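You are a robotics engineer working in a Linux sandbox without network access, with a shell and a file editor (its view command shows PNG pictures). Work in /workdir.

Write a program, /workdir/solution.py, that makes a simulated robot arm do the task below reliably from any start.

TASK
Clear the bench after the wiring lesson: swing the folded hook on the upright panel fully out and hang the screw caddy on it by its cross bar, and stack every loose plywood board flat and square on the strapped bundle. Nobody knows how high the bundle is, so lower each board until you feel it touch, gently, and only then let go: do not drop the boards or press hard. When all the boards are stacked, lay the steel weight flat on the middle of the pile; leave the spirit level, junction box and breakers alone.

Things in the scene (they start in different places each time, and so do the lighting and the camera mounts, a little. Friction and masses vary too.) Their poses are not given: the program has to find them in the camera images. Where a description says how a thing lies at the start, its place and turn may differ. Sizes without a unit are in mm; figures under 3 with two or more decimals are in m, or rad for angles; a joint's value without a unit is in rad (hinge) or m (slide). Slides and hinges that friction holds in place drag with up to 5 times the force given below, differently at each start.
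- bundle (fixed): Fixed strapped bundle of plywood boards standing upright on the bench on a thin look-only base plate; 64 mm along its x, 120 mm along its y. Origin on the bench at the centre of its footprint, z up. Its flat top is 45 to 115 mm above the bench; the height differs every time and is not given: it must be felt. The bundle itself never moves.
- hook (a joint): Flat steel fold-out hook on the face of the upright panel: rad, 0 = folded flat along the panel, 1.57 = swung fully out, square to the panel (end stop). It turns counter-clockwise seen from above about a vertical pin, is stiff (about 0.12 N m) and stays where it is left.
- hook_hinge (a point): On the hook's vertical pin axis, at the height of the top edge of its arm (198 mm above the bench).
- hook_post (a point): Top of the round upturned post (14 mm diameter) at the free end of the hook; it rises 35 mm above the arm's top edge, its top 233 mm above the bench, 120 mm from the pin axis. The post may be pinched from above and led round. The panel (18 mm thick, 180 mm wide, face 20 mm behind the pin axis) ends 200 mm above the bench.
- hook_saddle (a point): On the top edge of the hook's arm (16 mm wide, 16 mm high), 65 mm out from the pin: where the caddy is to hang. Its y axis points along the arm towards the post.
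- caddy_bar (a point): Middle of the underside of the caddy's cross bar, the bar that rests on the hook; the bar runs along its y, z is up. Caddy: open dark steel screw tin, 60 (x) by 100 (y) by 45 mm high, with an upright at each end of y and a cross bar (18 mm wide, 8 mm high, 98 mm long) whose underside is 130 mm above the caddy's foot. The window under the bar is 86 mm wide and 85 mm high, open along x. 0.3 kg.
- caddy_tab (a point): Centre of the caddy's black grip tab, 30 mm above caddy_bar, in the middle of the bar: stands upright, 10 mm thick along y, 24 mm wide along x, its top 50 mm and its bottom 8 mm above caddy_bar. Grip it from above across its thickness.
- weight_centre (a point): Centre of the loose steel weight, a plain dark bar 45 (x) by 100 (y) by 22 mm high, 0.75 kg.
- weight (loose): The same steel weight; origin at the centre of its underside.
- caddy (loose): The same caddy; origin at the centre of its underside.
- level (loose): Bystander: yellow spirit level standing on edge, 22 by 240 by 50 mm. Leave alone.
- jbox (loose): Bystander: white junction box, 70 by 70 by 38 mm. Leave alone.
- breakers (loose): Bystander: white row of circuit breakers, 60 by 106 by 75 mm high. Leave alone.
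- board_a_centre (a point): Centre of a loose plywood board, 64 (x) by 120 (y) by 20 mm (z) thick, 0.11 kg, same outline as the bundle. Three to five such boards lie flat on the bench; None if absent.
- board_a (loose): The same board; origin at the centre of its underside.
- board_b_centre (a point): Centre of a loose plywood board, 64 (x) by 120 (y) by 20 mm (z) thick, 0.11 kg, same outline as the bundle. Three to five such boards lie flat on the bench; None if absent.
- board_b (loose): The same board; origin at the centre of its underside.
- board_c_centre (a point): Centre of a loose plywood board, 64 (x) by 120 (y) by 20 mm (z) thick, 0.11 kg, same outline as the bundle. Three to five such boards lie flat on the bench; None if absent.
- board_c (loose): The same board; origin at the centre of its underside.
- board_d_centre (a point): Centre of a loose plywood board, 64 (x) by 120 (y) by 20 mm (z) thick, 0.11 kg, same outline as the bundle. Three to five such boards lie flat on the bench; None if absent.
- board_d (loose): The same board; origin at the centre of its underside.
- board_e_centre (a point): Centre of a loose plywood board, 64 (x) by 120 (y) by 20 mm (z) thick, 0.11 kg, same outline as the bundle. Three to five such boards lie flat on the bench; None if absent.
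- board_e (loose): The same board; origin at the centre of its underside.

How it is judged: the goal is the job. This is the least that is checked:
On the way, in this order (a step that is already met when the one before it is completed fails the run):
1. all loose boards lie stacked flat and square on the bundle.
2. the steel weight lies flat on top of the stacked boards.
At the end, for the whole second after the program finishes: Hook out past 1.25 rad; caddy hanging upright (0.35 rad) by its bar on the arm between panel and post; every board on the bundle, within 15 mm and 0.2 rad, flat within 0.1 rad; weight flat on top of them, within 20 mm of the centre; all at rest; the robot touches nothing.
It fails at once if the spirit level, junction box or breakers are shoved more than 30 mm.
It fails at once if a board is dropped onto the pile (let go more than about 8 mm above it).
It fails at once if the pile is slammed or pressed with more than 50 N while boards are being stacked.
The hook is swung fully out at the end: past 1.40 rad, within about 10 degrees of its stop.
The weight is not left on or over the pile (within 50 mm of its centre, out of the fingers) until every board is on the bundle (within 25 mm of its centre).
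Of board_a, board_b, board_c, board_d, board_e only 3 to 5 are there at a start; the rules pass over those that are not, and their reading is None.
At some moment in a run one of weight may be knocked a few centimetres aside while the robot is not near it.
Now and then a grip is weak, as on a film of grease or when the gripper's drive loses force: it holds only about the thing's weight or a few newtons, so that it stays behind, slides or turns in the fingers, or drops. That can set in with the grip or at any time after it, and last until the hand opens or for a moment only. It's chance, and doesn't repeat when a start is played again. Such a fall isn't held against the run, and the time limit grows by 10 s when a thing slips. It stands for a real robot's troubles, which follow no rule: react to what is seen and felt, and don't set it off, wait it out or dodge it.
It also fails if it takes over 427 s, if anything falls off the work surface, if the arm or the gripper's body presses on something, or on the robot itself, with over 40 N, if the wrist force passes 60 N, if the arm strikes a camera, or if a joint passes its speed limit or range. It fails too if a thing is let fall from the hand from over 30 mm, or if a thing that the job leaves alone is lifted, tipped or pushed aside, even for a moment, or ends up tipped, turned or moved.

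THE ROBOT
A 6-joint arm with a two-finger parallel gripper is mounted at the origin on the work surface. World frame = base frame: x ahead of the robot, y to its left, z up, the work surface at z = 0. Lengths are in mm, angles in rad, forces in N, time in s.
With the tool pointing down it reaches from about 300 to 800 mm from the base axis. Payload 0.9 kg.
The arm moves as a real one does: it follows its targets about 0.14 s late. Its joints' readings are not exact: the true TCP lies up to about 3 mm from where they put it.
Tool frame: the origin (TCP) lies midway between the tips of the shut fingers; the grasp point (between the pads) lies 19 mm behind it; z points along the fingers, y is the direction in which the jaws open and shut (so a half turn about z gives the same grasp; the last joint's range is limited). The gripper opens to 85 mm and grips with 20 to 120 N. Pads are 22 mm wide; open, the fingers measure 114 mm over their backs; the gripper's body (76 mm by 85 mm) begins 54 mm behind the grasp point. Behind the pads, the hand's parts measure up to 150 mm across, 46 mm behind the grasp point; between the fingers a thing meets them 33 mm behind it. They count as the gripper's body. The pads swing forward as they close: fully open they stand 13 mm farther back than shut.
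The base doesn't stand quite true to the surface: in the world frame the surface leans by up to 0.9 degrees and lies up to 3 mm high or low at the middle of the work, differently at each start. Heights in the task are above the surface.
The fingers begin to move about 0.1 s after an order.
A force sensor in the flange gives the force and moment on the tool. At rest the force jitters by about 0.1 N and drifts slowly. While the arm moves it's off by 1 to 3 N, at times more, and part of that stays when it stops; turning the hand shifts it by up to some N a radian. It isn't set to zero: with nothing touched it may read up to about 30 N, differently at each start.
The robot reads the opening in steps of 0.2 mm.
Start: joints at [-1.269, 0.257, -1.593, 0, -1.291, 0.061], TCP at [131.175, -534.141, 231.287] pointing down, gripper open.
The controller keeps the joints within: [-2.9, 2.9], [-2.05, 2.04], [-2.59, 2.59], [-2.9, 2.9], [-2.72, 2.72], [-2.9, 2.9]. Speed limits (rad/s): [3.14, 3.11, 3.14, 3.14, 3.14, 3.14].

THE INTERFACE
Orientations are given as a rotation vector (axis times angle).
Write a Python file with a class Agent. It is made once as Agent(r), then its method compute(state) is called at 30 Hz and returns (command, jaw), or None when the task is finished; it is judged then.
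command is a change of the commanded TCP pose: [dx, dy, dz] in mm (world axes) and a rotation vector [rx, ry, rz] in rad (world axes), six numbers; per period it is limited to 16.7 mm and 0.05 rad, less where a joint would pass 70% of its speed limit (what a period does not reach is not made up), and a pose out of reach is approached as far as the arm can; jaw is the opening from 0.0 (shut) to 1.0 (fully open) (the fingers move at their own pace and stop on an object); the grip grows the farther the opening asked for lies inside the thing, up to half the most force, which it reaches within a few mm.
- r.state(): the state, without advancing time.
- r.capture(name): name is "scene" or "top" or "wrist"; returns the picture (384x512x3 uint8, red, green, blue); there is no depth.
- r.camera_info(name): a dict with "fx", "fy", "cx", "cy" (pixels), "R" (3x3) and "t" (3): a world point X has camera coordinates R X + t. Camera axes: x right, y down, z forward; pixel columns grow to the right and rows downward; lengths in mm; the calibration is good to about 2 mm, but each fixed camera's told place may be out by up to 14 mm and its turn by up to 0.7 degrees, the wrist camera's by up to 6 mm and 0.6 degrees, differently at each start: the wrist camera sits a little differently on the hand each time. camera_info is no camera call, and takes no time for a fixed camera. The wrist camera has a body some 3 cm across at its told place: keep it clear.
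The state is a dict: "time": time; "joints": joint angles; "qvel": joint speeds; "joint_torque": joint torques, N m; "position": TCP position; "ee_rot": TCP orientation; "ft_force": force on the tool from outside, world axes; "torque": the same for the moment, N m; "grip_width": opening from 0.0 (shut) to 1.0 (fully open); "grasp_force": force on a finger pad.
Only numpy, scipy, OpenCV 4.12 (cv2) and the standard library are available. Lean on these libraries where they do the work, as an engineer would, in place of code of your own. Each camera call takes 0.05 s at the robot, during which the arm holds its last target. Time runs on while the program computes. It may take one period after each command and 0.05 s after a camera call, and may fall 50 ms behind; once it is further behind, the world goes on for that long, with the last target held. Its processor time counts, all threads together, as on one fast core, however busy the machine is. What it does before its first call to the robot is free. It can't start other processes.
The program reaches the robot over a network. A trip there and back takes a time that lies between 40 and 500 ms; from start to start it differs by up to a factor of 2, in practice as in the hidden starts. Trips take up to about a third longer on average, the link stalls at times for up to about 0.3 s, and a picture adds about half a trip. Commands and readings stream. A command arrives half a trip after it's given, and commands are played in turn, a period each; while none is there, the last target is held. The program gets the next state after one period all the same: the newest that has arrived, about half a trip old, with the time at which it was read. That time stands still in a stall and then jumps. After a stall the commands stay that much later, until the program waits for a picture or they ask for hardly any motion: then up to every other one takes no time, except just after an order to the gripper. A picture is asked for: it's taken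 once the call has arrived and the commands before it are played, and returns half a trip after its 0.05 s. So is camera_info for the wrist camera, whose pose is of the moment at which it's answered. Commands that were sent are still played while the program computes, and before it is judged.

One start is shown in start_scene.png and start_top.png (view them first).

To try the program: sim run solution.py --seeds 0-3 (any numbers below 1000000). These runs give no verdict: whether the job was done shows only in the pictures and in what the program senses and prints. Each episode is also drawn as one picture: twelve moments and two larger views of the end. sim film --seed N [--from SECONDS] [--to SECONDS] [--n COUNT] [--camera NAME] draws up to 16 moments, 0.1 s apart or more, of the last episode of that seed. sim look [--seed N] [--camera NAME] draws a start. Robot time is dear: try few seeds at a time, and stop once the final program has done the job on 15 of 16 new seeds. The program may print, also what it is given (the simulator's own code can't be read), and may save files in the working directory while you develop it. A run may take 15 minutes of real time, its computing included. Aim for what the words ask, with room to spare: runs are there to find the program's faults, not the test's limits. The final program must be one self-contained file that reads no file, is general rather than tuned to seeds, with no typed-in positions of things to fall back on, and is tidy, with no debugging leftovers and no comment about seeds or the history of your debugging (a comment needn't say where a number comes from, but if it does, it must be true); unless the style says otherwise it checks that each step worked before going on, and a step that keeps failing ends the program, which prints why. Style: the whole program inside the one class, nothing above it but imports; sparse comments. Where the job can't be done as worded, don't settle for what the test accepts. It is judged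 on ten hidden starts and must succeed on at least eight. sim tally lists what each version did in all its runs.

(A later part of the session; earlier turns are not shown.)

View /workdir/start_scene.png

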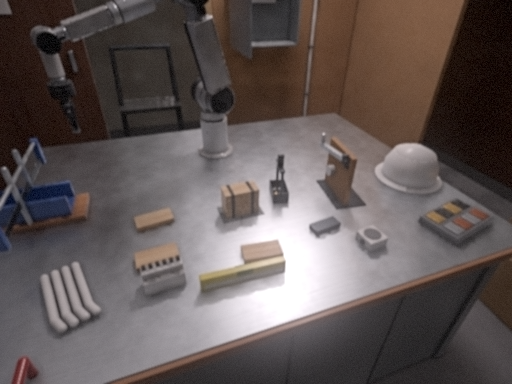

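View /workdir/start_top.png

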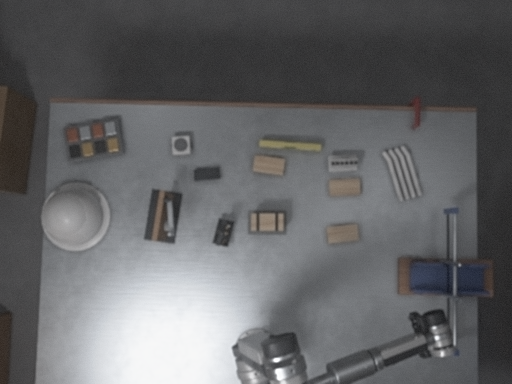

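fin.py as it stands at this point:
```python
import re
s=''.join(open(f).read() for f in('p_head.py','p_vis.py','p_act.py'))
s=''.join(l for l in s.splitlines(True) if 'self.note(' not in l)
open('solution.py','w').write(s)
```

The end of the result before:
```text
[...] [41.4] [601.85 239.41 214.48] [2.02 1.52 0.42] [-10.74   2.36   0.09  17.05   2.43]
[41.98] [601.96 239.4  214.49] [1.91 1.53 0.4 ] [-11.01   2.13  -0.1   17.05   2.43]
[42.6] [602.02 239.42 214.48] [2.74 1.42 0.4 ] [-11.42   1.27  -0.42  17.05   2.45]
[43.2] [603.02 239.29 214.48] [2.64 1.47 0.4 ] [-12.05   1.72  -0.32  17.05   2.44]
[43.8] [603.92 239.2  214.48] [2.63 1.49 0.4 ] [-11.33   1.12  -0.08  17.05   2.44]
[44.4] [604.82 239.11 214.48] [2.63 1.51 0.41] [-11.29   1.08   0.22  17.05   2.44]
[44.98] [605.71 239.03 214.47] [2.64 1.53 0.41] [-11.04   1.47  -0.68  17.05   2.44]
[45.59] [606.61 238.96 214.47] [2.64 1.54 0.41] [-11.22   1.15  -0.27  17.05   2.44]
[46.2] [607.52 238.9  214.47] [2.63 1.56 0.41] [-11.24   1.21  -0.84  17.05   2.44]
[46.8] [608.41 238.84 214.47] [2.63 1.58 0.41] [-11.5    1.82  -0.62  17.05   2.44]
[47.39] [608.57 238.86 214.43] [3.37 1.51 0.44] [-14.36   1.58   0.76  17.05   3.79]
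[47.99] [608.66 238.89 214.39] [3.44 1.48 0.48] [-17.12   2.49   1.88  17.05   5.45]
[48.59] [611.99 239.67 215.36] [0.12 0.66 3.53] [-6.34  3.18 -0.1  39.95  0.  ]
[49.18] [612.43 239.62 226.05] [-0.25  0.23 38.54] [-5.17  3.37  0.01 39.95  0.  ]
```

```bash
cd /workdir && python3 fin.py && md5sum solution.py && wc -l solution.py && sim tally | tail -30 && time sim run solution.py --seeds 210-213
```

```bash
cd /workdir && sed -n 1,560p solution.py
```

```bash
cd /workdir && sed -n 561,1200p solution.py
```

```text
f8988e21031950a6f05db9c094a143a9  solution.py
1122 solution.py
versions 1-1: 1 runs
version 2, ex2.py: 4 runs, on seeds 13,21,27,41; peak wrist force 36 N, highest fall 0 mm, largest shift of a thing to be left alone 0 mm
version 3, dbg.py: 1 runs, on seeds 3; peak wrist force 38 N, highest fall 0 mm, largest shift of a thing to be left alone 0 mm
version 4, dbg.py: 1 runs, on seeds 3; peak wrist force 30 N, highest fall 1 mm, largest shift of a thing to be left alone 0 mm
version 5, dbg.py: 1 runs, on seeds 27; peak wrist force 27 N, highest fall 10 mm, largest shift of a thing to be left alone 0 mm
version 6, dbg.py: 2 runs, on seeds 41,46; peak wrist force 33 N, highest fall 0 mm, largest shift of a thing to be left alone 0 mm
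version 7, dbg.py: 4 runs, on seeds 20,39,50,52; peak wrist force 60 N, highest fall 0 mm, largest shift of a thing to be left alone 0 mm
version 8, test.py: 1 runs, on seeds 9; peak wrist force 11 N, highest fall 0 mm, largest shift of a thing to be left alone 0 mm
version 9, test.py: 1 runs, on seeds 9; peak wrist force 21 N, highest fall 0 mm, largest shift of a thing to be left alone 0 mm
version 10, test.py: 1 runs, on seeds 9; peak wrist force 26 N, highest fall 0 mm, largest shift of a thing to be left alone 0 mm
version 11, solution.py: 10 runs, on seeds 200-209; peak wrist force 61 N, highest fall 0 mm, largest shift of a thing to be left alone 8 mm
version 12, dbg.py: 1 runs, on seeds 209; peak wrist force 8 N, highest fall 0 mm, largest shift of a thing to be left alone 0 mm
version 13, dbg.py: 3 runs, on seeds 204,206,208; peak wrist force 11 N, highest fall 0 mm, largest shift of a thing to be left alone 0 mm
The program as it stands hasn't run.
seed 210: stopped at 100.71 s: the force at the wrist passed 60 N (100.71 s, 6.93 s of it while the program computed)
  peaks (forces smoothed over 0.04 s; joint_speed as a share of its limit): {'wrist_N': 61.38, 'joint_speed': 0.6}
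  printed:
    49 s: hook out at 1.58 rad
    87 s: caddy hung 64 mm from the pin
seed 211: ran (220.21 s, 9.01 s of it while the program computed)
  peaks (forces smoothed over 0.04 s; joint_speed as a share of its limit): {'wrist_N': 28.6, 'joint_speed': 0.62}
  printed:
    47 s: hook out at 1.58 rad
    76 s: caddy hung 64 mm from the pin
    103 s: board on the pile, 0.2 mm off centre
    110 s: the board slipped out of the fingers
    136 s: board on the pile, 0.2 mm off centre
    144 s: the board slipped out of the fingers
    172 s: board on the pile, 0.1 mm off centre
    195 s: board on the pile, 0.2 mm off centre
    218 s: weight on the pile, 1.3 mm off centre
    218 s: done: hook out, caddy hung, 4 boards and the weight stacked
seed 212: ran (224.12 s, 8.57 s of it while the program computed)
  peaks (forces smoothed over 0.04 s; joint_speed as a share of its limit): {'wrist_N': 29.38, 'joint_speed': 0.6}
  printed:
    49 s: hook out at 1.56 rad
    77 s: caddy hung 64 mm from the pin
    102 s: board on the pile, 0.3 mm off centre
    125 s: board on the pile, 0.3 mm off centre
    150 s: board on the pile, 0.2 mm off centre
    174 s: board on the pile, 0.3 mm off centre
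    198 s: board on the pile, 0.4 mm off centre
    222 s: weight on the pile, 0.8 mm off centre
    222 s: done: hook out, caddy hung, 5 boards and the weight stacked
seed 213: ran (230.28 s, 8.71 s of it while the program computed)
  peaks (forces smoothed over 0.04 s; joint_speed as a share of its limit): {'wrist_N': 27.54, 'joint_speed': 0.61}
  printed:
    51 s: hook out at 1.58 rad
    81 s: caddy hung 64 mm from the pin
    110 s: board on the pile, 0.7 mm off centre
    132 s: board on the pile, 1.2 mm off centre
    155 s: board on the pile, 0.7 mm off centre
    179 s: board on the pile, 0.4 mm off centre
    204 s: board on the pile, 0.9 mm off centre
    228 s: weight on the pile, 1.5 mm off centre
    228 s: done: hook out, caddy hung, 5 boards and the weight stacked
seed 210 drawn, picture: /workdir/pics/film_35_210.png
seed 211 drawn, picture: /workdir/pics/film_35_211.png
seed 212 drawn, picture: /workdir/pics/film_35_212.png
seed 213 drawn, picture: /workdir/pics/film_35_213.png
4 run

real	2m27.490s
user	0m0.025s
sys	0m0.009s
```

```text
import itertools
from types import SimpleNamespace

import cv2
import numpy as np
from scipy.ndimage import map_coordinates
from scipy.optimize import least_squares
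from scipy.spatial.transform import Rotation


class Agent:
    """Swings the hook out, hangs the caddy, stacks the boards by feel and lays the weight on top.

    Poses are in the bench frame (z = 0 on the bench), which is estimated together with the wrist
    camera's mount. A thing's pose is q = (x, y, z, yaw, pitch, roll, extra); extra is the bundle's
    height or the hook's angle. The panel's frame lies under the pin, x along the folded hook;
    the slab is the panel alone, before it is known which face carries the hook.
    """

    # Boxes as (x0, x1, y0, y1, z0, z1).
    SHAPES = {
        "board": [(-32, 32, -60, 60, 0, 20)],
        "weight": [(-22.5, 22.5, -50, 50, 0, 22)],
        "level": [(-11, 11, -120, 120, 0, 50)],
        "jbox": [(-35, 35, -35, 35, 0, 38)],
        "breakers": [(-30, 30, -53, 53, 0, 48), (-15, 15, -53, 53, 48, 68)],
        "caddy": [(-30, 30, -50, 50, 0, 45), (-9, 9, -49, 49, 130, 138), (-12, 12, -5, 5, 138, 180),
                  (-8, 8, -49, -43, 45, 130), (-8, 8, 43, 49, 45, 130)],
        "slab": [(-9, 9, -90, 90, 0, 200)],
        "panel": [(-30, 150, -38, -20, 0, 200)],
    }
    BREAKERS_HULL = (-30, 30, -53, 53, 0, 75)
    HOOK = [(12, 127, -8, 8, 182, 198), (113, 127, -7, 7, 198, 233)]
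    POST_RADIUS = 120.0
    GRIP_WIDTH = {"board": 64.0, "weight": 45.0, "caddy": 10.0}
    TIP = 2.8  # the shut fingertips meet a surface with the TCP this far above it
    LEAST_ROOM = 3.0
    DOWN = np.diag([1.0, -1.0, -1.0])
    RATE = 30

    class Setback(Exception):
        """A step did not work; it may be tried again."""

    class Failure(Exception):
        """The job cannot be finished."""

    def __init__(self, r):
        self.r = r
        self.state = None
        self.jaw = 1.0
        self.calib = np.zeros(9)  # camera shift and turn on the hand; bench height and lean
        self.top_shift = np.zeros(2)
        self.things, self.loose, self.stacked = [], [], []
        self.held = None
        self.felt = []  # how much higher the pile was felt than seen, each time
        self.program = self.run()

    def compute(self, state):
        self.state = state
        try:
            return next(self.program), self.jaw
        except StopIteration:
            return None
        except self.Failure as reason:
            self.report(f"stopped: {reason}")
            return None

    def report(self, message):
        print(f"{self.state['time']:.0f} s: {message}")

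    # ---------------------------------------------------------------- geometry

    @staticmethod
    def turn(yaw, pitch=0.0, roll=0.0):
        return Rotation.from_euler("ZYX", [yaw, pitch, roll]).as_matrix()

    @staticmethod
    def wrap(angle, period=2 * np.pi):
        return (angle + period / 2) % period - period / 2

    @staticmethod
    def thing(kind, x, y, yaw, z=0.0, extra=0.0):
        return SimpleNamespace(kind=kind, q=np.array([x, y, z, yaw, 0.0, 0.0, extra]), support=0.0, lost=False,
                               outline_only=False)

    @staticmethod
    def apart(first, second):
        return np.hypot(*(first.q - second.q)[:2])

    def boxes(self, t, hull=False):
        """The thing's boxes as (rotation, origin, low corner, high corner)."""
        rot = self.turn(*t.q[3:6])
        shape = [(-32, 32, -60, 60, 0, t.q[6])] if t.kind == "bundle" else self.SHAPES[t.kind]
        parts = [(rot, b) for b in ([self.BREAKERS_HULL] if hull and t.kind == "breakers" else shape)]
        if t.kind == "panel":
            parts += [(rot @ self.turn(t.q[6]), b) for b in self.HOOK]
        return [(r, t.q[:3], np.array(b[::2], float), np.array(b[1::2], float)) for r, b in parts]

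    def wireframe(self, t, step):
        """Points on the thing's edges, their directions, and whether `extra` moves them."""
        lines = []

        def add_box(b, moves=False, axes=(0, 1, 2), heights=(4, 5)):
            for axis in axes:
                for corner in itertools.product((0, 1), (2, 3), heights if axis < 2 else (4, 5)):
                    if corner[axis] % 2 == 0:
                        a = np.array([b[i] for i in corner], float)
                        e = a.copy()
                        e[axis] = b[2 * axis + 1]
                        lines.append((a, e, moves and (t.kind == "panel" or axis < 2 and corner[2] == 5)))

        if t.kind == "bundle":
            add_box((-32, 32, -60, 60, 0, t.q[6]), True)
        elif t.kind == "slab":
            add_box(self.SHAPES["slab"][0], heights=(5,))
        elif t.kind == "panel":
            add_box(self.SHAPES["panel"][0], heights=(5,))
            add_box(self.HOOK[0], True, (0,), (5,))
            rim = [np.array([self.POST_RADIUS + 7 * np.cos(a), 7 * np.sin(a), 233]) for a in np.arange(21) * np.pi / 10]
            lines += [(a, e, True) for a, e in zip(rim, rim[1:])]
        else:
            for b in self.SHAPES[t.kind][:3]:
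                add_box(b)
        if t.kind == "breakers":
            for y in np.arange(-2.5, 3) * 17.6:
                add_box((-11, 1, y - 5.5, y + 5.5, 68, 75), axes=(0, 1), heights=(5,))
        points, directions, moving = [], [], []
        for a, e, moves in lines:
            length = np.linalg.norm(e - a)
            n = max(1, round(length / step))
            points.append(a + np.outer((np.arange(n) + 0.5) / n, e - a))
            directions += [(e - a) / length] * n
            moving += [moves] * n
        points, moving = np.vstack(points), np.array(moving)
        if t.kind == "bundle":
            points[moving, 2] = 0.0
        return points, np.array(directions), moving

    def posed(self, kind, q, points, moving):
        points = points.copy()
        if kind == "bundle":
            points[moving, 2] += q[6]
        elif kind == "panel":
            points[moving] = points[moving] @ self.turn(q[6]).T
        return points @ self.turn(*q[3:6]).T + q[:3]

    def bench(self, calib=None):
        """Rotation and origin of the bench frame in the robot's frame."""
        c = self.calib if calib is None else calib
        rot = Rotation.from_rotvec([c[7], c[8], 0]).as_matrix()
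        middle = np.array([550.0, 0, 0])
        return rot, middle - rot @ middle + [0, 0, c[6]]

    def camera(self, view, calib=None):
        """Axes and centre of the wrist camera in the bench frame."""
        c = self.calib if calib is None else calib
        rot, origin = self.bench(c)
        axes = rot.T @ view.rot @ self.mount_rot @ Rotation.from_rotvec(c[3:6]).as_matrix()
        return axes, rot.T @ (view.pos + view.rot @ (self.mount_pos + c[:3]) - origin)

    def project(self, points, camera):
        p = (points - camera[1]) @ camera[0]
        return p[..., :2] / np.maximum(p[..., 2:], 1.0) * self.focal + self.centre

    # ---------------------------------------------------------------- top camera

    def scan(self, image, info):
        """Rough poses of everything within reach, by matching patterns to the rectified top view."""
        cell, x0, y0 = 4.0, 150.0, -620.0
        gx, gy = np.meshgrid(x0 + cell * np.arange(200), y0 + cell * np.arange(310), indexing="ij")
        p = np.dstack([gx, gy, np.full_like(gx, 20)]) @ np.array(info["R"]).T + info["t"]
        u, v = info["fx"] * p[..., 0] / p[..., 2] + info["cx"], info["fy"] * p[..., 1] / p[..., 2] + info["cy"]
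        flat = cv2.remap(image, u.astype("f4"), v.astype("f4"), cv2.INTER_LINEAR, borderMode=cv2.BORDER_REPLICATE)
        eye = -np.array(info["R"]).T @ info["t"]
        free = (np.hypot(gx, gy) > 290) & (np.hypot(gx, gy) < 880) & (abs(np.arctan2(gy, gx)) < 0.95) & (abs(gy) < 560)
        logs = np.log(flat.astype("f4") + 8)
        tint = logs - logs[..., 2:]
        tint -= np.median(tint[free], axis=0)
        wood = np.clip((tint[..., 0] - 0.06) / 0.12, 0, 1)
        yellow = np.clip(tint[..., 1], 0, 0.5)
        grey = cv2.cvtColor(flat, cv2.COLOR_RGB2GRAY)
        light = np.log((grey.astype("f4") + 8) / (cv2.medianBlur(grey, 61).astype("f4") + 8))
        dark = np.clip(-light, -0.1, 0.8) * (1 - wood)
        specks = np.maximum(light - cv2.medianBlur(light, 5), 0)
        yaws = np.arange(24) * np.pi / 24

        def patch(x, y, yaw, cx, cy, sx, sy):
            a, b = x * np.cos(yaw) + y * np.sin(yaw) - cx, y * np.cos(yaw) - x * np.sin(yaw) - cy
            return np.clip((sx / 2 - abs(a)) / cell + 0.5, 0, 1) * np.clip((sy / 2 - abs(b)) / cell + 0.5, 0, 1)

        def mean(channel, *rects):
            n = int(max(np.hypot(abs(cx) + sx / 2, abs(cy) + sy / 2) for cx, cy, sx, sy in rects) / cell) + 1
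            kx, ky = cell * np.mgrid[-n:n + 1, -n:n + 1]
            kernels = (sum(patch(kx, ky, yaw, *r) for r in rects) for yaw in yaws)
            return np.array([cv2.filter2D(channel, -1, (k / k.sum()).astype("f4")) for k in kernels])

        def peaks(kind, score, height, size, count=1, least=-np.inf):
            found, open_cells = [], free.copy()
            while len(found) < count:
                best = np.unravel_index(np.where(open_cells, score, -np.inf).argmax(), score.shape)
                if score[best] < least:
                    break
                x, y, yaw = gx[best[1:]], gy[best[1:]], yaws[best[0]]
                open_cells[patch(gx - x, gy - y, yaw, 0, 0, size[0] + 40, size[1] + 40) > 0] = False
                if kind not in ("weight", "breakers", "jbox"):
                    free[:] = open_cells
                xy = eye[:2] + (np.array([x, y]) - eye[:2]) * (eye[2] - height) / (eye[2] - 20)
                found.append(self.thing(kind, *(xy + self.top_shift), yaw))
                found[-1].rough = xy
            return found

        def pair(channel, cx, cy, sx, sy):
            return np.array([mean(channel, (s * cx, s * cy, sx, sy)) for s in (1, -1)])

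        def ring(sx, sy, gap=9):
            return [r for s in (1, -1) for r in ((s * (sx / 2 + gap), 0, 8, sy), (0, s * (sy / 2 + gap), sx, 8))]

        found = peaks("level", pair(yellow, 0, 60, 18, 116).min(0) - mean(yellow, *ring(22, 240)), 50, (22, 210))
        between = np.minimum(mean(light, (0, 0, 50, 40)), mean(light, (0, 53, 50, 8), (0, -53, 50, 8)))
        straps = between - pair(light, 0, 36, 50, 10).max(0)
        score = mean(wood, (0, 0, 58, 44), (0, 53, 58, 10), (0, -53, 58, 10)) + straps
        found += peaks("bundle", score, 80, (64, 120))
        board = mean(wood, (0, 0, 58, 114)) - 0.6 * mean(wood, *ring(64, 120))
        found += peaks("board", board, 20, (64, 120), 5, 0.88)
        score = (pair(wood, 0, 48, 16, 94).min(0) - pair(wood, 20, 0, 8, 190).min(0)
                 - pair(wood, 0, 110, 16, 8).mean(0) - mean(wood, *ring(150, 200))
                 + pair(np.clip(-light, -0.2, 0.5), 26, 0, 20, 170).mean(0))
        found += peaks("slab", score, 200, (160, 200))
        found += peaks("board", board, 20, (64, 120), 5, 0.6)
        texture = mean(specks, (0, 0, 28, 76))
        score = mean(dark, (0, 0, 56, 96)) - 0.5 * mean(dark, *ring(60, 100)) + 5 * np.minimum(texture, 0.08)
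        found += peaks("caddy", score - 2 * pair(np.maximum(light, 0), 22, 0, 12, 96).max(0), 40, (60, 100))
        around = np.array([mean(dark, r) for r in ring(45, 100, 7)])
        score = pair(dark, 0, 24, 40, 46).min(0) - 0.5 * around.max(0) - 0.5 * around.mean(0) - 3 * texture
        found += peaks("weight", score, 22, (45, 100), 3, 0.08)
        score = (pair(light, 15, 0, 8, 96).min(0) - pair(light, 0, 24, 8, 48).max(0)
                 - 0.5 * pair(abs(light), 0, 75, 40, 16).mean(0))
        for t in peaks("breakers", score, 75, (60, 106), 5, 0.05):
            found += [t, self.thing(t.kind, *t.q[:2], t.q[3] + np.pi)]
        corners = [(x, y, 12, 12) for x in (27, -27) for y in (27, -27)]
        score = (np.min([mean(light, r) for r in corners], 0) - 0.5 * mean(light, (0, 0, 32, 32))
                 - 0.5 * mean(light, *ring(70, 70)))
        return found + peaks("jbox", score, 38, (70, 70), 4, 0.05)

    # ---------------------------------------------------------------- wrist camera

    def make_view(self, image, state):
        rgb = cv2.GaussianBlur(image.astype("f4"), (0, 0), 0.7)
        grey = rgb.mean(2)
        scale = 1 / (cv2.blur(grey, (13, 13)) + 25)
        channels = (grey, 1.5 * cv2.GaussianBlur(rgb[..., 0] - rgb[..., 2], (0, 0), 0.6))
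        (ax, ay), (bx, by) = [[cv2.Sobel(c, -1, *d, scale=1 / 8) * scale for d in ((1, 0), (0, 1))] for c in channels]
        return SimpleNamespace(gradients=(ax, ay, bx, by), strength=None, opening=85 * state["grip_width"],
                               pos=np.array(state["position"]), rot=Rotation.from_rotvec(state["ee_rot"]).as_matrix())

    @staticmethod
    def edge_strength(view):
        """How much of an edge lies near each pixel, for eight directions of its normal."""
        if view.strength is None:
            ax, ay, bx, by = view.gradients
            layers = []
            for a in np.arange(8) * np.pi / 8:
                c, s = float(np.cos(a)), float(np.sin(a))
                across = cv2.magnitude(c * ax + s * ay, c * bx + s * by)
                along = cv2.magnitude(c * ay - s * ax, c * by - s * bx)
                layers.append(cv2.GaussianBlur(np.sqrt(np.clip((across - along - 0.004) / 0.08, 0, 1)), (0, 0), 1.3))
            view.strength = np.array(layers)
        return view.strength

    def hand_boxes(self, opening, pos, rot):
        """Fingers, knuckles, body and camera of the hand at a given opening."""
        half, back = opening / 2, self.pad_setback(opening)
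        parts = [(-38, 38, -43, 43, -200, -73)]
        for side in (1, -1):
            for width, inner, outer, z0, z1 in ((11, 0, 14.5, 0, 38), (14, 0, 24, 36, 46), (20, -12, 32.5, 44, 85)):
                y = sorted((side * (half + inner), side * (half + outer)))
                parts.append((-width, width, *y, -back - z1, -back - z0))
        boxes = [(rot, pos, np.array(b[::2], float), np.array(b[1::2], float)) for b in parts]
        return boxes + [(rot, pos, self.mount_pos - [20, 20, 60], self.mount_pos + 20)]

    @staticmethod
    def pad_setback(opening):
        return 57.2 - np.sqrt(57.5 ** 2 - (opening / 2 - 5.5) ** 2)

    def tool_pose(self, view):
        rot, origin = self.bench()
        return rot.T @ (view.pos - origin), rot.T @ view.rot

    def visible(self, t, view, step, others=()):
        """The thing's edge points that the view shows, with their pixels and image normals."""
        points, directions, moving = self.wireframe(t, step)
        camera = self.camera(view)
        world = self.posed(t.kind, t.q, points, moving)
        pixels = self.project(world, camera)
        tangent = self.project(self.posed(t.kind, t.q, points + directions, moving), camera) - pixels
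        length = np.linalg.norm(tangent, axis=1)
        keep = (pixels > 6).all(1) & (pixels < [505, 340]).all(1) & (length > 0.25)
        blockers = [(b, -0.3) for b in self.boxes(t)] + [(b, -0.3) for o in others if o is not t for b in self.boxes(o)]
        blockers += [(b, 2.5) for b in self.hand_boxes(view.opening, *self.tool_pose(view))[1:-1]]
        for i, ((rot, origin, low, high), grow) in enumerate(blockers):
            eye, ray = (camera[1] - origin) @ rot, (world - camera[1]) @ rot + 1e-9
            a, b = (low - grow - eye) / ray, (high + grow - eye) / ray
            enter, leave = np.minimum(a, b).max(1), np.maximum(a, b).min(1)
            keep &= (enter > leave) | (leave < 0) | (enter > 1) & (i > 0 or not t.outline_only)
        normals = tangent[:, ::-1] * [1, -1] / (length[:, None] + 1e-9)
        return points[keep], moving[keep], pixels[keep], normals[keep]

    def search(self, t, views, reach, yaw_range, extras=None, others=(), pitch=2.5, avoid=()):
        """Moves the thing to where its edges match best, on a grid of poses; returns the score."""
        line = np.arange(-(reach // pitch), reach // pitch + 1) * pitch
        shifts = np.array([(x, y, 0) for x in line for y in line], "f4")
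        turns = np.arange(-(yaw_range // 0.05), yaw_range // 0.05 + 1) * 0.05
        start, best = t.q.copy(), (-1.0, t.q.copy())
        for other in avoid:
            shifts = shifts[np.hypot(*(start[:2] + shifts[:, :2] - other.q[:2]).T) > 35]
        if not len(shifts):
            return 0.0
        for extra, group in itertools.product([t.q[6]] if extras is None else extras,
                                              np.array_split(turns, 1 + len(turns) // 10)):
            t.q = start.copy()
            t.q[3], t.q[6] = start[3] + group.mean(), extra
            seen = [(v, self.camera(v), *self.visible(t, v, 10, others)) for v in views]
            for turn in group:
                q = t.q.copy()
                q[3] = start[3] + turn
                total, count = np.zeros(len(shifts)), 8
                for view, (axes, eye), points, moving, _, normals in seen:
                    angle = np.arctan2(normals[:, 1], normals[:, 0]) - (turn - group.mean())
                    layer = np.round(angle / np.pi * 8).astype(int) % 8
                    p = ((self.posed(t.kind, q, points, moving) - eye) @ axes).astype("f4")
                    d = (shifts @ axes).astype("f4")
                    depth = np.maximum(p[:, 2] + d[:, 2:], 1)
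                    u, v = [((p[:, i] + d[:, i:i + 1]) / depth * float(self.focal[i]) + float(self.centre[i] + 0.5))
                            .clip(0, size).astype(int) for i, size in ((0, 511), (1, 383))]
                    total += self.edge_strength(view)[layer, v, u].sum(1)
                    count += len(points)
                if total.max() / count > best[0]:
                    q[:3] += shifts[total.argmax()]
                    best = (total.max() / count, q)
        t.q = best[1]
        return best[0]

    def measure(self, t, view, reach, others):
        """The image edge nearest to each visible edge point; also the number of points tried."""
        points, moving, pixels, normals = self.visible(t, view, 4, others)
        offsets = np.arange(-reach, reach + 0.1, 0.5)
        along = normals[:, ::-1] * [-1, 1]
        at = (pixels[:, None, None] + offsets[:, None, None] * normals[:, None, None]
              + np.array([-1.5, 0, 1.5])[:, None] * along[:, None, None])
        ax, ay, bx, by = [map_coordinates(g, [at[..., 1], at[..., 0]], order=1).mean(2) for g in view.gradients]
        nx, ny = normals[:, :1], normals[:, 1:]
        profile = np.hypot(ax * nx + ay * ny, bx * nx + by * ny)
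        left, middle, right = profile[:, :-2], profile[:, 1:-1], profile[:, 2:]
        merit = np.sqrt(middle) * np.exp(-(offsets[1:-1] / reach) ** 2)
        merit *= (middle >= left) & (middle > right) & (middle > 0.018)
        pick = np.arange(len(points)), merit.argmax(1)
        good = merit[pick] > 0
        shift = offsets[1:-1][pick[1]] + 0.25 * (left - right)[pick] / (left + right - 2 * middle - 1e-9)[pick]
        return SimpleNamespace(thing=t, view=view, points=points[good], moving=moving[good], normals=normals[good],
                               pixels=(pixels + shift[:, None] * normals)[good], tried=len(points),
                               weight=np.clip(middle[pick][good] / 0.06, 0.4, 1),
                               close=abs(shift[good]) < 1.2)

    def solve(self, things, matches, free=(0, 1, 3), calibrate=False):
        """Least squares over the things' free pose numbers and, on request, the calibration."""
        columns = [list(free) + [6] * (t.kind in ("bundle", "panel")) for t in things]
        unit = np.array([1, 1, 1, 0.015, 0.015, 0.015, 1])
        prior = np.array([3.5, 3.5, 3.5, 0.007, 0.007, 0.007, 3.5, 0.01, 0.01])
        units = [(unit * ([1] * 6 + [0.01 if t.kind == "panel" else 1]))[c] for t, c in zip(things, columns)]
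        cuts = np.cumsum([len(c) for c in columns])
        matches = [m for m in matches if len(m.points)]
        views = {id(m.view): m.view for m in matches}

        def unpack(x):
            poses = {}
            for t, c, scale, part in zip(things, columns, units, np.split(x, cuts)):
                poses[id(t)] = t.q.copy()
                poses[id(t)][c] += part * scale
            return poses, self.calib + x[cuts[-1]:] * prior if calibrate else self.calib

        def residuals(x):
            poses, calib = unpack(x)
            cameras = {key: self.camera(view, calib) for key, view in views.items()}
            out = [0.02 * x, 2 * calib / prior * calibrate]
            for m in matches:
                world = self.posed(m.thing.kind, poses[id(m.thing)], m.points, m.moving)
                error = ((self.project(world, cameras[id(m.view)]) - m.pixels) * m.normals).sum(1)
                out.append(m.weight * error / (1 + (error / 0.8) ** 2) ** 0.3)
            return np.concatenate(out)

        poses, self.calib = unpack(least_squares(residuals, np.zeros(cuts[-1] + 9 * calibrate), max_nfev=6).x)
        for t in things:
            t.q = poses[id(t)]

    def refine(self, things, views, others=(), free=(0, 1, 3), calibrate=False, reaches=(4, 2.5)):
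        """Fits the things to the image edges; `support` is the share of their edges that is found,
        `evidence` their number, with faint ones such as wood grain counting for little."""
        for reach in reaches:
            self.solve(things, [self.measure(t, v, reach, others) for t in things for v in views], free, calibrate)
        for t in things:
            matches = [self.measure(t, v, 2.5, others) for v in views]
            tried = max(sum(m.tried for m in matches), 15 if t.outline_only else 40)
            t.support = sum(m.close.sum() for m in matches) / tried
            t.evidence = sum((m.close * m.weight ** 2).sum() for m in matches)

    # ---------------------------------------------------------------- clearance

    @staticmethod
    def gaps(first, second):
        """For every pair of boxes, the gap seen from above and the first's height over the second."""
        def corners(boxes):
            return np.array([np.array(list(itertools.product(*zip(low, high)))) @ rot.T + origin
                             for rot, origin, low, high in boxes])

        def separation(boxes, own, other):
            yaws = np.array([np.arctan2(rot[1, 0], rot[0, 0]) for rot, *_ in boxes])[:, None] + np.arange(4) * np.pi / 2
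            axes = np.dstack([np.cos(yaws), np.sin(yaws)])
            return (np.einsum("iax,jcx->ijac", axes, other[..., :2]).min(3)
                    - np.einsum("iax,icx->iac", axes, own[..., :2]).max(2)[:, None]).max(2)

        a, b = corners(first), corners(second)
        return (np.maximum(separation(first, a, b), separation(second, b, a).T),
                a[..., 2].min(1)[:, None] - b[..., 2].max(1))

    def present(self):
        return [t for t in self.things if not t.lost]

    def obstacles(self, without=None):
        return [b for t in self.present() if t is not without for b in self.boxes(t, hull=True)]

    def hand_at(self, pose, opening):
        return self.hand_boxes(opening, pose[:3] - [0, 0, self.TIP], self.turn(*pose[3:]) @ self.DOWN)

    def clearance(self, boxes, obstacles):
        return np.maximum(*self.gaps(boxes, obstacles)).min()

    def carried(self, pose):
        """The held thing as it lies when the tool is at the pose."""
        rot = self.turn(*pose[3:]) @ self.DOWN
        t = self.thing(self.held.kind, 0, 0, 0)
        t.q[:3] = pose[:3] + rot @ self.held_pos
        t.q[3:6] = Rotation.from_matrix(rot @ self.held_rot).as_euler("ZYX")
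        return t

    def pose_to_put(self, position, yaw):
        """The tool pose that puts the held thing upright at the position, with the least wrist turn."""
        poses = []
        for half_turn in (0, np.pi):
            rot = self.turn(yaw + half_turn) @ self.held_rot.T
            pose = np.r_[position - rot @ self.held_pos, Rotation.from_matrix(rot @ self.DOWN).as_euler("ZYX")]
            poses += self.within_range(pose)
        return min(poses, key=lambda p: abs(p[3] - self.pose[3]))

    def within_range(self, pose):
        """The pose with its yaw brought into the last joint's range, as a list; empty if it cannot be."""
        bearing = np.arctan2(pose[1], pose[0])
        twist = self.wrap(pose[3] - bearing)
        return [np.r_[pose[:3], bearing + twist, pose[4:]]] if abs(twist) < 2.65 else []

    # ---------------------------------------------------------------- motion

    def command(self, pose):
        """One period's command towards the pose. Steps too small for the controller are saved up."""
        self.pose = np.array(pose, float)
        rot, origin = self.bench()
        shift = rot @ self.pose[:3] + origin - self.sent_pos
        twist = Rotation.from_matrix(rot @ self.turn(*self.pose[3:]) @ self.DOWN @ self.sent_rot.T).as_rotvec()
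        if np.linalg.norm(shift) < 0.075 and np.linalg.norm(twist) < 5e-4:
            return np.zeros(6)
        scale = 1 / max(1, np.linalg.norm(shift) / 15, np.linalg.norm(twist) / 0.048)
        self.sent_pos = self.sent_pos + scale * shift
        self.sent_rot = Rotation.from_rotvec(scale * twist).as_matrix() @ self.sent_rot
        return scale * np.r_[shift, twist]

    def step(self, pose):
        yield self.command(pose)
        if self.held and self.opening() < self.GRIP_WIDTH[self.held.kind] - 5:
            t, self.held = self.held, None
            t.q[:2] = self.state["position"][:2]
            raise self.Setback(f"the {t.kind} slipped out of the fingers")

    def wait(self, seconds):
        for _ in range(round(seconds * self.RATE)):
            yield from self.step(self.pose)

    def follow(self, path, duration):
        count = max(4, int(np.ceil(duration * self.RATE)))
        for s in np.arange(1, count + 1) / count:
            yield from self.step(path(s * s * (3 - 2 * s)))

    def move(self, pose, speed=320.0):
        start, change = self.pose.copy(), np.asarray(pose, float) - self.pose
        distance, angle = np.linalg.norm(change[:3]), np.linalg.norm(change[3:])
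        acceleration = 700 if self.held else 1300
        if distance > 0.01 or angle > 1e-4:
            yield from self.follow(lambda s: start + s * change,
                                   max(1.5 * distance / speed, np.sqrt(6 * distance / acceleration), 1.15 * angle))

    def move_to_height(self, z, speed=320.0):
        yield from self.move(np.r_[self.pose[:2], z, self.pose[3:]], speed)

    def travel(self, goal, descend=True):
        """Goes to the pose, as low as the things along the way allow."""
        level, obstacles = 0.0, self.obstacles(self.held)
        for s in np.linspace(0, 1, 3 + int(np.linalg.norm((goal - self.pose)[:4] * [1, 1, 0, 100]) / 20)):
            pose = self.pose + s * (goal - self.pose)
            boxes = self.hand_at(pose, max(85 * self.jaw, self.opening()))
            beside, above = self.gaps(boxes + (self.boxes(self.carried(pose)) if self.held else []), obstacles)
            level = max(level, pose[2] + 16 - above[beside < 16].min(initial=1e3))
        if self.pose[2] < level:
            yield from self.move_to_height(level, 200)
        yield from self.move(np.r_[goal[:2], max(goal[2], level), goal[3:]])
        if descend:
            yield from self.move(goal, 150)

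    def settle(self, in_contact=False):
        """Waits until the arm has come to rest; in free space it then makes up any motion that it missed."""
        for _ in range(3):
            still = 0
            for tick in range(2 * self.RATE):
                yield from self.step(self.pose)
                rot = Rotation.from_rotvec(self.state["ee_rot"]).as_matrix()
                pos = np.array(self.state["position"])
                error = max(np.linalg.norm(pos - self.sent_pos), 100 * abs(rot - self.sent_rot).max())
                still = (still + 1) * (abs(self.state["qvel"]).max() < 0.012)
                if still >= 3 and (error < 1.2 or tick > self.RATE):
                    break
            if error < 1.2 or in_contact or not still:
                return
            self.sent_pos, self.sent_rot = pos, rot
        raise self.Setback("the arm does not reach its target")

    def opening(self):
        return 85 * self.state["grip_width"]

    def set_jaw(self, opening):
        """Moves the fingers and waits until they have arrived or stopped on something."""
        self.jaw = float(np.clip(opening / 85, 0, 1))
        start, readings = self.state["time"], []
        while self.state["time"] < start + 4:
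            yield from self.step(self.pose)
            now = self.state["time"]
            readings.append((now, self.opening()))
            stopped = np.ptp([w for t, w in readings if t > now - 0.15]) < 0.3 and now > start + 0.2
            if stopped and (now > start + 1.6 or abs(self.opening() - opening) < 1.2):
                return

    def feel(self, path, length, direction, speed, threshold=2.5):
        """Creeps along path(0..length mm) at speed(mm gone) until a force resists; returns whether one did."""
        yield from self.settle(in_contact=True)
        history, gone, stale = [], 0.0, 0
        while gone < length + 0.6 * speed(length):
            now, push = self.state["time"], -self.state["ft_force"] @ direction
            stale = stale + 1 if history and now == history[-1][0] else 0
            history.append((now, push))
            before = [f for t, f in history if now - 2.0 < t < now - 0.5] or [f for _, f in history[:5]]
            self.unloaded = np.median(before)
            if push - self.unloaded > threshold:
                yield from self.step(path(max(min(gone, length) - 0.2 * speed(gone), 0)))
                return True
```

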